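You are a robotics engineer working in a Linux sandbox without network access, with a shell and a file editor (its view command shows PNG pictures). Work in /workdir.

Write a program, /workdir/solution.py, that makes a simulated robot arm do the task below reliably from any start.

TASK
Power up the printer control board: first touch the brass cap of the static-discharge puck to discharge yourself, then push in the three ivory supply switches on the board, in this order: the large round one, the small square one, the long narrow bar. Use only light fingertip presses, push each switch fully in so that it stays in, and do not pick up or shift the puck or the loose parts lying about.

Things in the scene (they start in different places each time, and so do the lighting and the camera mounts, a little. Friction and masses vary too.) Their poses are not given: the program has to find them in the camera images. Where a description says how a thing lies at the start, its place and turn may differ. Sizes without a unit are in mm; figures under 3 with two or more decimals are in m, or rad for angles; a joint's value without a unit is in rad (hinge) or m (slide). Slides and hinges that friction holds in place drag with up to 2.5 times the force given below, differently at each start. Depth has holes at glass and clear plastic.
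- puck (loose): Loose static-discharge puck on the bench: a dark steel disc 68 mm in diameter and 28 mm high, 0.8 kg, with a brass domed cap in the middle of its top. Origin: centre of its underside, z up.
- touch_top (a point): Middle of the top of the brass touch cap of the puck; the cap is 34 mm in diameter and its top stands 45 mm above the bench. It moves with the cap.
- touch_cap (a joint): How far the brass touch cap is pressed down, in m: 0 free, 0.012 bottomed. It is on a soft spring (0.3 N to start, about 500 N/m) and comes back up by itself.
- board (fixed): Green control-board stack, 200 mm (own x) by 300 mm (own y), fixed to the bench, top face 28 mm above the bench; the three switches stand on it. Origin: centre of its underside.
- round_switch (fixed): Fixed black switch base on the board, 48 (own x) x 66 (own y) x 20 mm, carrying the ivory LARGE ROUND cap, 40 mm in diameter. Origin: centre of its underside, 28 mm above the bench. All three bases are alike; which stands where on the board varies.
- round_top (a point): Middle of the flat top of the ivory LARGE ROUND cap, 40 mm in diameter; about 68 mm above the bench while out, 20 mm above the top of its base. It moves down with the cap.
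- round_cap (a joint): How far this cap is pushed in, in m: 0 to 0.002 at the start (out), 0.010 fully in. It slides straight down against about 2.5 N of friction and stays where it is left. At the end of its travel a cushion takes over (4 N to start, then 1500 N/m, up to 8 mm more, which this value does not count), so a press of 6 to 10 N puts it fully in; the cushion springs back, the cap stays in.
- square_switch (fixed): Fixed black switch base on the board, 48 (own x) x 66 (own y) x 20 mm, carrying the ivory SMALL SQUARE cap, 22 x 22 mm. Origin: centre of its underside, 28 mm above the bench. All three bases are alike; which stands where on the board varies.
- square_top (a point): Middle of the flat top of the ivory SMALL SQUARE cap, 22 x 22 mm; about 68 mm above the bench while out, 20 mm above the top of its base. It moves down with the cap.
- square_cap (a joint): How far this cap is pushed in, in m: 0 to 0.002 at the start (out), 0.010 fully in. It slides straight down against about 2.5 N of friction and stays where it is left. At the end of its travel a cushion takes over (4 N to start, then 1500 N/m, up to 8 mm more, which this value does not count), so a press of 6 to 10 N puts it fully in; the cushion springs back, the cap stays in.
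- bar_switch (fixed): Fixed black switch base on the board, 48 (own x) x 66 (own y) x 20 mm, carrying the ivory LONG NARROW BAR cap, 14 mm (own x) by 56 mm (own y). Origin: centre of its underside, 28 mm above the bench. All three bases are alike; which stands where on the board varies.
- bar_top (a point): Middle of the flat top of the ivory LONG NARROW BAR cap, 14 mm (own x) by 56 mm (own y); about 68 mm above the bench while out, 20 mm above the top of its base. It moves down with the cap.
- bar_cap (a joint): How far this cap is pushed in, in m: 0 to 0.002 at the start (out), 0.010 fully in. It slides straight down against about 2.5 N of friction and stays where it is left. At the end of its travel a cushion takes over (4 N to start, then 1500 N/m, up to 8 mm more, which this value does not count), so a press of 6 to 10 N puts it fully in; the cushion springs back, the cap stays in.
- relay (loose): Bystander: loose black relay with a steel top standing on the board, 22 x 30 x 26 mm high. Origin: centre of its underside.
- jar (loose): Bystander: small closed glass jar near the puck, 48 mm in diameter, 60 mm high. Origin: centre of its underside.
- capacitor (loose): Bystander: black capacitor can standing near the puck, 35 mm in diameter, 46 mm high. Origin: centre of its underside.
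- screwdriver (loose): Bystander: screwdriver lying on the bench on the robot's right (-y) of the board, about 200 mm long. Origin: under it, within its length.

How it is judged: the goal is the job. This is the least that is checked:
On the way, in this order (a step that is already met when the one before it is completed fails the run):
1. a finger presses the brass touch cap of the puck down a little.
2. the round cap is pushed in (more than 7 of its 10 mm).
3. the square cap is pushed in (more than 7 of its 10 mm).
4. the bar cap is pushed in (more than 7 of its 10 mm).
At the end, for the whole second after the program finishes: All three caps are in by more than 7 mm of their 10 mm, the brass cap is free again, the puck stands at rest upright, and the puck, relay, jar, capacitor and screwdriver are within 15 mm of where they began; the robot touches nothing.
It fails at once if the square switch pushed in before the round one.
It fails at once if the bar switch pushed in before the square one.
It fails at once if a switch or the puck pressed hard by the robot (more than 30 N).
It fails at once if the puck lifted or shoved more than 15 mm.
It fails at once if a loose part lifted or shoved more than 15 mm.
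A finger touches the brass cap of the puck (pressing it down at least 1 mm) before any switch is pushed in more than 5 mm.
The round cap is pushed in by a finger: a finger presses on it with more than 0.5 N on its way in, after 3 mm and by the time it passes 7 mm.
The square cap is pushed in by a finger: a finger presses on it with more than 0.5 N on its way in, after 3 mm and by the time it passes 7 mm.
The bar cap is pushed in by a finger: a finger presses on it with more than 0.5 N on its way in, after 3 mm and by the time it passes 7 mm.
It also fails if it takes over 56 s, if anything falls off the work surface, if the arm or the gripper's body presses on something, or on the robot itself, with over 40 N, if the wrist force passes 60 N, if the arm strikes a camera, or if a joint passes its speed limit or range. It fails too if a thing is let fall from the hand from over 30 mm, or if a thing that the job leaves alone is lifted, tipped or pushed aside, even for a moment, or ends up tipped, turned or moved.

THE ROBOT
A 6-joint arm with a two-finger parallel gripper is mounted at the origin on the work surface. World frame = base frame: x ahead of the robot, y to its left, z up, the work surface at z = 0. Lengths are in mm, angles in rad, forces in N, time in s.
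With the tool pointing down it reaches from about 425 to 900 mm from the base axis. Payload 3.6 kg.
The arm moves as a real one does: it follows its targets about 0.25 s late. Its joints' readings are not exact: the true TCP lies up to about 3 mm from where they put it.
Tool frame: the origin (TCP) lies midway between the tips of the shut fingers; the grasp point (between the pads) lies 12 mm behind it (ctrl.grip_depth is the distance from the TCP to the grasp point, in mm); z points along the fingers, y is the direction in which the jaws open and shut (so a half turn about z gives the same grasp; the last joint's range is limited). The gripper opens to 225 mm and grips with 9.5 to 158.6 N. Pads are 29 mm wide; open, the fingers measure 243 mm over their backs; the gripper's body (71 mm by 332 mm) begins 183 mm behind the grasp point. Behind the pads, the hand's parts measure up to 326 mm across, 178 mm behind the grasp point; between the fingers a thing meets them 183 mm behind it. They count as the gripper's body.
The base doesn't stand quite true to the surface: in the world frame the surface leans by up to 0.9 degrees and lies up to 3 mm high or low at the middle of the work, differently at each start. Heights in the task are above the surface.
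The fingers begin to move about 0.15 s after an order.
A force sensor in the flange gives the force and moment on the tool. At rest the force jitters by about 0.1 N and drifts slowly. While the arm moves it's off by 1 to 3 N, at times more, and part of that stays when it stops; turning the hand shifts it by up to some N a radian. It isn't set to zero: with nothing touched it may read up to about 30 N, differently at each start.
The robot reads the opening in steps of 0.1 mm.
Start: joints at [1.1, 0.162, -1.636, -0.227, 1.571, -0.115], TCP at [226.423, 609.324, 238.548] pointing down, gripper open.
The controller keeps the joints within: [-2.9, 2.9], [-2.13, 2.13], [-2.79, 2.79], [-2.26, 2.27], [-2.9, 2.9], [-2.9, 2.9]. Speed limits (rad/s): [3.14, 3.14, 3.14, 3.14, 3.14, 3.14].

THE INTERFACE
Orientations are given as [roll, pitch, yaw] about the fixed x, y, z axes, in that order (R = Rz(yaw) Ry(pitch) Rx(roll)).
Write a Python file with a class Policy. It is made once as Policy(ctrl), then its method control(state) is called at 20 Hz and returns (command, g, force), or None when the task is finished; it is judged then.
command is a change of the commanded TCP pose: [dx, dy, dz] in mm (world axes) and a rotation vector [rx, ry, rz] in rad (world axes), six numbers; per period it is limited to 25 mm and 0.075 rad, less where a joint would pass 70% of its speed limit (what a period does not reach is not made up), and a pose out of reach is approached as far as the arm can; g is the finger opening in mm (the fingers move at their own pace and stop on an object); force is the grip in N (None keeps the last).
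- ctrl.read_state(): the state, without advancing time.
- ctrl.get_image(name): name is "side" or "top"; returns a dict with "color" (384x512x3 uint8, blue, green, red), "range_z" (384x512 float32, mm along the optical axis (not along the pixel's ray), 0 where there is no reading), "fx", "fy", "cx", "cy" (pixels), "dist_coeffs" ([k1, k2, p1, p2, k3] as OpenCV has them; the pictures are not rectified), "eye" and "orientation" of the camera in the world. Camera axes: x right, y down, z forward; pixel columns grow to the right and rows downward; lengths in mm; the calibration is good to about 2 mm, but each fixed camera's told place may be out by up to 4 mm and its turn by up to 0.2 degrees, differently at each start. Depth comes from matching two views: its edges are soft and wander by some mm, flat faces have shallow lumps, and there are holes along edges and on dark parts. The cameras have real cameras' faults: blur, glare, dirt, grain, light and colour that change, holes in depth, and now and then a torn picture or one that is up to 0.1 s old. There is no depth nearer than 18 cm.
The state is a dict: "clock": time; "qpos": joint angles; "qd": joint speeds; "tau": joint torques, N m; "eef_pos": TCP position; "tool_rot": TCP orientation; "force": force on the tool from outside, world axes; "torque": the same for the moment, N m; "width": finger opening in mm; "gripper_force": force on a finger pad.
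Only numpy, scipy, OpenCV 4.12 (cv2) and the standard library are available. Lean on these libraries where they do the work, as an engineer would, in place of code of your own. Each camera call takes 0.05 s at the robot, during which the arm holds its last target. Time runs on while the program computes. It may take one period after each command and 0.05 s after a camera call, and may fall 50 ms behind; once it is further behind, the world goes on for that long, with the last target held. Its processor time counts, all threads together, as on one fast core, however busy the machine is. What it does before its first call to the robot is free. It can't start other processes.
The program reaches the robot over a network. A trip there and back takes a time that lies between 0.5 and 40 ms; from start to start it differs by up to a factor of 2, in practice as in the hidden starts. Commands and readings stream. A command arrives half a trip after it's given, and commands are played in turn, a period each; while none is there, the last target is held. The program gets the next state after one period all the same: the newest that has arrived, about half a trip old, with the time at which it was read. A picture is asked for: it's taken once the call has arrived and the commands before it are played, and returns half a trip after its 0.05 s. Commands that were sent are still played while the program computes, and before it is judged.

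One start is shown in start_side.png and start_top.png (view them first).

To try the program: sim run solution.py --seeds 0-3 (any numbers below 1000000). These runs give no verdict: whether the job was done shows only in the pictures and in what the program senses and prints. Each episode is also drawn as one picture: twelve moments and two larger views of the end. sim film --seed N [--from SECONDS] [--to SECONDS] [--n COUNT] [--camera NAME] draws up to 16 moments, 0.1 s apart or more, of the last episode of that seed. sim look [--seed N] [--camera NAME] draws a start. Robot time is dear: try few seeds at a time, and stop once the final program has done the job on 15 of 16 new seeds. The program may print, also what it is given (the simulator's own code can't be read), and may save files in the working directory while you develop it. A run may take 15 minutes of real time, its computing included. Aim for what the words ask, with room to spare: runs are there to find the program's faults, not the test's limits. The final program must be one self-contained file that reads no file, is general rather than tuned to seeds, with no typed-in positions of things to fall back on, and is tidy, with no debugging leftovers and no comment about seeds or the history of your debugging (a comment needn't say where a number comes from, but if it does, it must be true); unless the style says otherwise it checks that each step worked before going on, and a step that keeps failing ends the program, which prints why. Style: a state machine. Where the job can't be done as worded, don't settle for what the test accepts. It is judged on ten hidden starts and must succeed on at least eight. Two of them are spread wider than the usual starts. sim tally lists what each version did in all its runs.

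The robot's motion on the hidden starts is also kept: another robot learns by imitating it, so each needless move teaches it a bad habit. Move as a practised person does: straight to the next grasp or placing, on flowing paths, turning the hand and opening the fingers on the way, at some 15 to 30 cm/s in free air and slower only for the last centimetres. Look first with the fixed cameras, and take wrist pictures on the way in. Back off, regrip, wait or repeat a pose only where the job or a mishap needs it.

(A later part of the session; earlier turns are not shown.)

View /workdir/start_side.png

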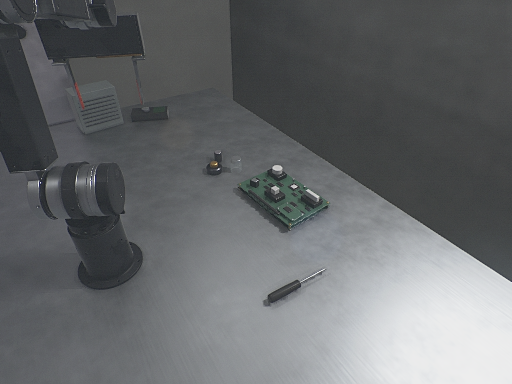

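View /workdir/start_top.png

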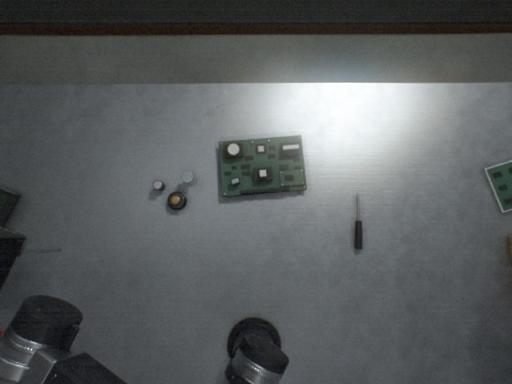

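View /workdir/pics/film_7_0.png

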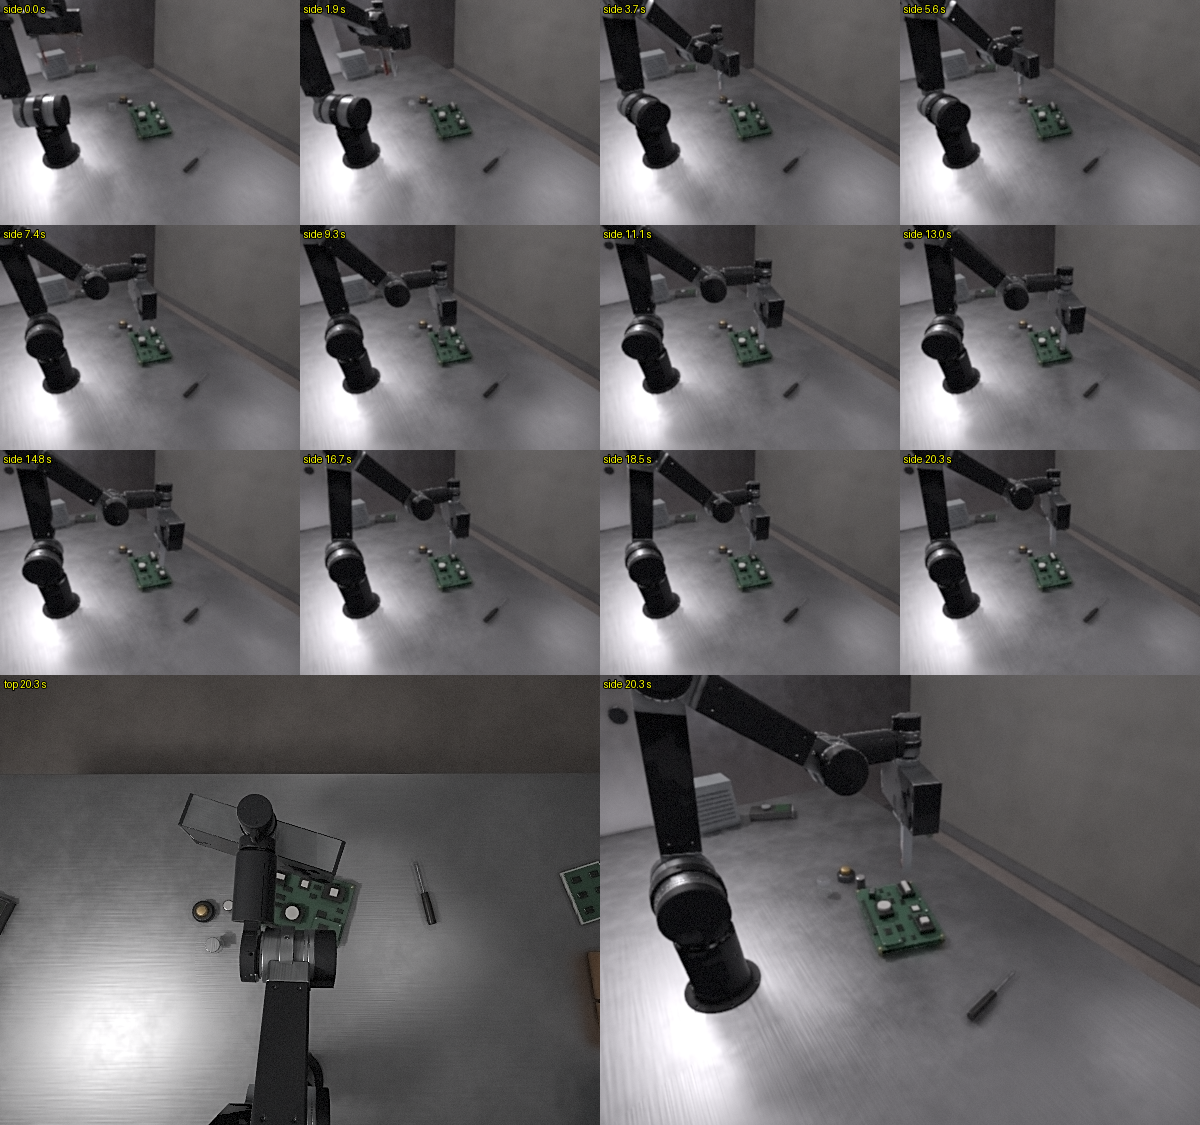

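```bash
cd /workdir; python3 - <<'E'
import pickle,numpy as np
np.set_printoptions(precision=1,suppress=True,linewidth=200,floatmode='fixed')
L=pickle.load(open('data/06.pkl','rb'))['log']
for a,b in((5.3,6.3),(10.0,12.0),(18.3,19)):
  for i,(st,p,n,t) in enumerate(L):
    if a<st['clock']<b: print('%.2f'%st['clock'],(st['qpos']-L[i-1][0]['qpos'])*1e3,st['tau'][:4],st['eef_pos'],p[:3],(np.array([st['tool_rot'][0]%(2*np.pi)-np.pi,st['tool_rot'][1]]))*1e3)
  print()
E
```

```text
5.32 [ 0.0  0.0 -0.0  0.0 -0.0  0.0] [-13.3 -14.5  13.3 -18.3] [496.7 271.8  43.6] [496.5 271.5  49.4] [ 0.1 -0.3]
5.37 [ 0.0  0.0 -0.0 -0.0 -0.0 -0.0] [-13.4 -20.5  14.7 -16.9] [496.7 271.8  43.6] [496.5 271.5  56.0] [ 0.1 -0.3]
5.42 [-0.0 -0.0  0.0  0.0 -0.0  0.0] [-13.4 -40.4  19.6 -11.7] [496.7 271.8  43.7] [496.5 271.5  64.5] [ 0.1 -0.3]
5.47 [ 0.0 -0.0  0.0  0.2  0.0  0.0] [-13.4 -77.4  30.9  -1.4] [496.7 271.8  43.6] [496.5 271.4  74.0] [ 0.1 -0.2]
5.52 [ 0.0 -3.0  0.1  6.7 -0.1  0.0] [-13.3 -80.8  48.1  -0.8] [494.9 271.1  43.7] [496.5 271.0  83.5] [-1.0  3.3]
5.57 [-0.0 -7.4  3.0 15.4  0.0 -0.0] [-13.4 -82.5  51.5  -3.3] [492.8 270.3  45.6] [496.4 269.7  92.0] [-2.3  8.1]
5.62 [ -0.0 -11.0   6.7  19.6   0.0  -0.0] [-14.3 -80.7  51.6  -3.4] [492.1 270.0  50.1] [496.4 267.5  98.6] [-2.8 10.0]
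5.67 [ -0.0 -13.3   8.9  22.6   0.0   0.0] [-14.9 -78.4  51.2  -3.1] [492.1 270.0  56.3] [496.2 264.1 102.8] [-2.9 10.4]
5.72 [ -0.6 -14.8  10.2  24.7  -0.0  -0.0] [-14.1 -75.5  50.3  -3.1] [492.4 269.8  63.6] [496.1 259.3 104.7] [-2.8 10.0]
5.77 [ -1.2 -15.3  10.3  24.9  -0.0   0.0] [-14.7 -72.7  49.3  -3.3] [492.8 269.2  71.1] [495.9 253.2 105.0] [-2.6  9.4]
5.82 [ -2.2 -14.7   9.0  23.1   0.0   0.0] [-15.3 -70.2  48.3  -3.7] [493.1 268.0  78.2] [495.6 245.5 105.0] [-2.5  8.8]
5.87 [ -3.5 -13.5   6.6  19.5   0.0  -0.0] [-15.8 -68.6  47.6  -4.0] [493.2 266.0  84.2] [495.3 236.5 105.0] [-2.3  8.3]
5.92 [ -5.2 -12.0   3.5  15.2  -0.0   0.0] [-16.3 -70.0  48.6  -4.1] [493.2 262.9  89.0] [494.9 226.1 104.9] [-2.2  8.0]
5.97 [ -7.1 -11.3   0.8  11.6   0.0  -0.0] [-16.7 -70.0  47.1  -4.6] [493.3 258.7  92.9] [494.5 214.5 104.8] [-2.1  7.5]
6.02 [ -9.2 -10.8  -0.0   8.5   0.0   0.0] [-17.2 -71.7  31.2  -5.5] [494.4 253.8  96.8] [494.1 201.8 104.7] [-1.5  5.3]
6.07 [-11.5 -10.9  -0.3   5.1   0.0   0.0] [-17.1 -68.9  13.6  -4.2] [497.1 248.0 101.4] [493.6 188.1 104.5] [0.1 0.1]
6.12 [-13.9 -11.2  -4.7   2.4  -0.0  -0.1] [-17.2 -67.5  13.5  -3.4] [498.8 240.5 104.6] [493.1 173.7 104.3] [ 1.1 -3.9]
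6.17 [-16.3 -11.2  -8.6   1.8  -0.0  -2.9] [-17.3 -68.1  16.1  -4.4] [498.9 231.2 105.9] [492.6 158.7 103.9] [ 1.3 -4.7]
6.22 [-18.5 -11.1 -10.5   0.8   0.0  -3.1] [-17.4 -68.3  16.9  -4.7] [498.6 220.6 106.4] [492.0 143.3 103.5] [ 1.3 -4.5]
6.27 [-20.8 -11.3 -11.5   0.1  -0.0  -3.6] [-17.3 -67.5  16.9  -5.3] [498.3 208.9 106.6] [491.5 127.8 103.1] [ 1.2 -4.3]

10.02 [ 0.0 -0.0  0.0  0.0  0.0 -0.0] [-13.4  -9.2  15.9 -16.6] [487.3  -1.7  57.0] [487.0  -2.0  66.5] [ 0.2 -0.5]
10.07 [-0.0  0.0 -0.0  0.0  0.0  0.0] [-13.4 -26.6  20.6 -12.0] [487.3  -1.7  56.9] [487.0  -2.0  73.1] [ 0.2 -0.5]
10.12 [ 0.0  0.0  0.0  0.0 -0.0  0.0] [-13.4 -61.5  30.9  -2.5] [487.2  -1.7  56.9] [487.1  -2.2  80.6] [ 0.2 -0.4]
10.17 [-0.0 -2.3  0.5  3.9 -0.1  0.0] [-13.4 -62.2  41.5   2.1] [486.6  -1.6  57.3] [487.9  -3.8  88.1] [-0.0  0.7]
10.22 [ 0.0 -6.3  3.4 11.5 -0.1 -0.0] [-13.8 -62.7  43.6   0.8] [485.7  -1.5  59.1] [489.6  -7.4  94.8] [-0.4  2.5]
10.27 [-0.0 -9.2  5.8 18.4  0.1  0.0] [-14.4 -64.7  50.1  -2.4] [484.3  -1.3  61.8] [492.6 -13.6 100.0] [-0.9  5.9]
10.32 [ -0.7 -11.1   7.8  22.6  -0.0  -0.2] [-14.7 -63.9  53.3  -4.0] [483.0  -1.4  65.4] [496.8 -22.2 103.3] [-1.5  9.5]
10.37 [ -1.9 -11.7  10.7  23.4  -0.0  -2.4] [-15.9 -59.7  52.7  -3.7] [483.2  -2.4  70.5] [502.1 -33.1 104.8] [-1.6 10.5]
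10.42 [ -3.9 -10.5  12.8  23.1   0.0  -4.0] [-17.0 -55.7  52.1  -3.7] [484.5  -4.5  76.2] [508.2 -45.7 105.0] [-1.5 10.3]
10.47 [-6.6 -7.5 14.2 21.3  0.0 -6.7] [-17.9 -52.6  52.0  -4.1] [486.5  -8.0  81.7] [514.8 -59.4 104.9] [-1.4  9.9]
10.52 [-9.7 -3.4 14.9 17.9  0.0 -9.7] [-18.4 -50.9  52.2  -4.5] [489.4 -13.3  86.3] [521.5 -73.3 104.5] [-1.2  9.5]
10.57 [-12.8  -0.1  15.3  14.2   0.0 -12.9] [-18.0  -5.3  54.7  -5.6] [493.0 -20.3  90.5] [528.0 -86.7 103.6] [-1.0  8.4]
10.62 [-15.5   2.7  16.3   9.9  -0.0 -15.5] [-18.1   4.4  52.4  -4.4] [498.2 -29.2  94.9] [533.8 -98.8 102.1] [-0.5  4.8]
10.67 [-17.6   8.3  17.2   6.6   0.0 -17.6] [-17.2   1.7  52.4  -4.4] [503.9 -39.4  97.8] [ 538.8 -109.0  100.1] [-0.2  2.5]
10.72 [-18.9  12.4  17.6   4.3  -0.0 -18.8] [-16.1  -1.2  52.7  -4.6] [509.6 -50.6  99.4] [ 542.5 -116.8   97.8] [-0.1  1.7]
10.77 [-19.2  15.1  17.5   2.1  -0.0 -19.1] [-14.8  -3.9  52.3  -4.8] [515.4 -62.2 100.0] [ 545.1 -122.1   95.2] [-0.1  1.5]
10.82 [-18.6  16.6  16.9   0.3  -0.0 -18.4] [-13.5  -6.4  51.1  -5.9] [521.1 -73.8  99.8] [ 546.5 -124.9   92.7] [-0.1  1.5]
10.87 [-17.1  17.0  15.4   0.0   0.0 -17.0] [-12.3  -8.9  50.1 -10.4] [525.8 -84.6  98.7] [ 547.0 -125.9   90.4] [-0.0  3.0]
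10.92 [-15.0  16.3  13.1  -0.0  -0.0 -14.8] [-11.4 -11.5  49.5 -17.1] [529.3 -94.0  96.7] [ 547.0 -126.0   88.4] [-0.0  6.2]
10.97 [-12.4  14.9  10.2  -1.5  -0.0 -12.3] [-11.0 -15.1  52.1 -19.4] [ 531.9 -101.9   94.2] [ 547.0 -126.0   86.8] [0.1 9.4]
11.02 [-9.7 12.9  8.2 -4.9  0.0 -9.7] [-10.8 -16.1  50.8 -18.7] [ 535.2 -108.5   92.5] [ 547.0 -126.0   85.6] [0.2 9.2]
11.07 [-7.1 10.5  6.1 -6.3  0.0 -7.1] [-11.0 -16.1  49.7 -18.1] [ 538.4 -113.7   91.3] [ 547.0 -126.0   84.9] [0.2 7.4]
11.12 [-5.0  8.4  3.9 -6.3 -0.0 -5.0] [-11.5 -16.1  49.6 -18.0] [ 540.9 -117.5   90.1] [ 547.0 -126.0   83.9] [0.2 5.6]
11.17 [-3.3  6.6  2.1 -5.8  0.0 -3.5] [-12.0 -16.3  50.0 -18.0] [ 542.6 -120.1   88.9] [ 547.0 -126.0   82.9] [0.2 4.3]
11.22 [-2.2  5.1  1.0 -5.1 -0.0 -2.3] [-12.4 -16.1  50.2 -18.1] [ 543.9 -121.9   87.8] [ 547.0 -126.0   81.9] [0.1 3.3]
11.27 [-1.5  4.1  0.2 -4.6 -0.0 -1.6] [-12.7 -15.8  50.1 -18.1] [ 544.8 -123.1   86.8] [ 547.0 -126.0   80.9] [0.1 2.6]
11.32 [-1.0  3.3 -0.0 -4.2  0.0 -1.1] [-12.9 -15.8  47.5 -18.2] [ 545.6 -123.9   85.9] [ 547.0 -126.0   79.9] [0.1 1.7]
11.37 [-0.6  2.8  0.0 -4.0  0.0 -0.7] [-13.1 -15.6  43.8 -18.2] [ 546.5 -124.6   85.4] [ 547.0 -126.0   78.9] [0.0 0.5]
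11.42 [-0.4  2.5  0.0 -3.9 -0.0 -0.5] [-13.2 -15.5  39.0 -18.2] [ 547.4 -125.2   84.9] [ 547.0 -126.0   77.9] [-0.0 -0.9]
11.47 [-0.3  2.3 -0.0 -3.7  0.0 -0.3] [-13.3 -15.5  33.3 -18.2] [ 548.2 -125.7   84.5] [ 547.0 -126.0   76.9] [-0.1 -2.3]
11.52 [-0.2  2.2  0.0 -3.7  0.0 -0.2] [-13.2 -15.5  26.4 -18.2] [ 549.2 -126.1   84.2] [ 547.0 -126.0   75.9] [-0.1 -3.8]
11.57 [-0.2  2.1 -0.0 -3.6 -0.0 -0.1] [-13.3 -15.5  18.6 -18.2] [ 550.0 -126.6   83.8] [ 547.0 -126.0   74.9] [-0.2 -5.2]
11.62 [-0.1  2.0 -0.4 -3.7  0.0 -0.1] [-13.2 -14.5  15.9 -17.6] [ 550.8 -126.9   83.4] [ 547.0 -126.0   73.9] [-0.3 -6.5]
11.67 [-0.1  2.0 -1.9 -3.6 -0.0 -0.1] [-13.3 -15.1  16.8 -17.9] [ 550.6 -126.9   82.2] [ 547.0 -126.0   72.9] [-0.3 -6.2]
11.72 [-0.0  2.1 -2.5 -3.3 -0.0 -0.1] [-13.3 -15.6  17.5 -18.2] [ 549.9 -126.7   80.7] [ 547.0 -126.0   71.9] [-0.2 -4.9]
11.77 [-0.0  2.1 -2.6 -3.4  0.0 -0.0] [-13.3 -15.8  17.6 -18.3] [ 549.3 -126.4   79.1] [ 547.0 -126.0   70.9] [-0.2 -3.7]
11.82 [-0.0  2.0 -2.4 -3.5 -0.0  0.0] [-13.4 -15.8  17.5 -18.3] [ 548.8 -126.3   77.6] [ 547.0 -126.0   70.8] [-0.1 -2.8]
11.87 [-0.0  2.0 -2.2 -3.5  0.0 -0.0] [-13.4 -15.8  17.4 -18.2] [ 548.4 -126.1   76.3] [ 547.0 -126.0   69.8] [-0.1 -2.1]
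11.92 [-0.0  2.0 -2.0 -3.5 -0.0  0.0] [-13.3 -16.3  17.5 -18.2] [ 548.1 -126.1   75.0] [ 547.0 -126.0   68.8] [-0.1 -1.6]
11.97 [-0.0  1.8 -1.7 -3.0  0.0  0.0] [-13.3 -16.1  17.4 -18.2] [ 547.8 -126.0   73.9] [ 547.0 -126.0   67.8] [-0.0 -1.2]

18.32 [ 0.0  0.0  0.0 -0.0 -0.0 -0.0] [ 12.4 -31.4  19.1 -13.5] [601.9  47.8  57.1] [601.5  47.5  66.0] [ 0.3 -0.7]
18.37 [-0.0  0.0 -0.0 -0.0  0.0  0.0] [ 12.4 -45.5  23.3  -9.4] [601.9  47.8  57.1] [601.5  47.5  71.1] [ 0.3 -0.7]
18.42 [-0.0 -0.0  0.0  0.1 -0.0 -0.0] [ 12.5 -69.4  30.7  -2.7] [601.9  47.8  57.1] [601.5  47.5  77.0] [ 0.3 -0.7]
18.47 [-0.0 -0.9  0.1  2.3 -0.0  0.0] [ 12.5 -77.2  40.2   1.4] [601.2  47.9  57.1] [601.5  47.5  83.4] [-0.0  0.7]
18.52 [-0.0 -3.4  1.5  6.9 -0.1  0.0] [ 12.5 -77.5  43.3   0.6] [600.2  47.9  58.2] [601.5  47.5  90.0] [-0.7  2.5]
18.57 [-0.0 -5.4  3.4 11.3 -0.0  0.0] [ 12.5 -79.3  46.7  -1.2] [599.1  47.9  60.3] [601.5  47.5  96.4] [-1.4  5.1]
18.62 [ 0.0 -7.1  4.6 15.5 -0.0  0.0] [ 12.5 -85.3  54.1  -4.0] [597.5  48.0  63.0] [601.5  47.5 102.3] [-2.4  8.7]
18.67 [ 0.0 -9.0  6.8 17.6 -0.0 -0.0] [ 12.5 -81.7  52.9  -4.4] [596.9  48.0  67.5] [601.5  47.5 107.4] [-2.9 10.5]
18.72 [-0.0 -9.7  8.0 17.1 -0.0 -0.0] [ 12.5 -79.5  51.7  -3.5] [597.2  48.0  73.1] [601.5  47.5 111.4] [-2.8 10.0]
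18.77 [ 0.0 -9.9  8.5 17.6  0.0  0.0] [ 12.5 -78.0  51.5  -3.4] [597.7  48.0  79.0] [601.5  47.5 114.2] [-2.5  9.2]
18.82 [ 0.0 -9.5  8.5 17.7 -0.0 -0.0] [ 12.5 -76.8  51.5  -3.6] [597.9  48.0  84.7] [601.5  47.5 115.9] [-2.4  8.9]
18.87 [ 0.0 -8.9  8.2 16.8  0.0  0.0] [ 12.5 -75.6  51.4  -3.8] [598.1  48.0  90.1] [601.5  47.5 116.6] [-2.3  8.6]
18.92 [-0.0 -7.9  7.6 15.3 -0.0  0.0] [ 12.5 -76.4  52.3  -3.8] [598.2  47.9  95.0] [601.5  47.5 116.7] [-2.3  8.4]
18.97 [ 0.0 -7.2  7.2 14.0  0.0 -0.0] [ 12.5 -75.4  52.2  -4.4] [598.5  47.9  99.7] [601.5  47.5 116.7] [-2.2  8.0]
```

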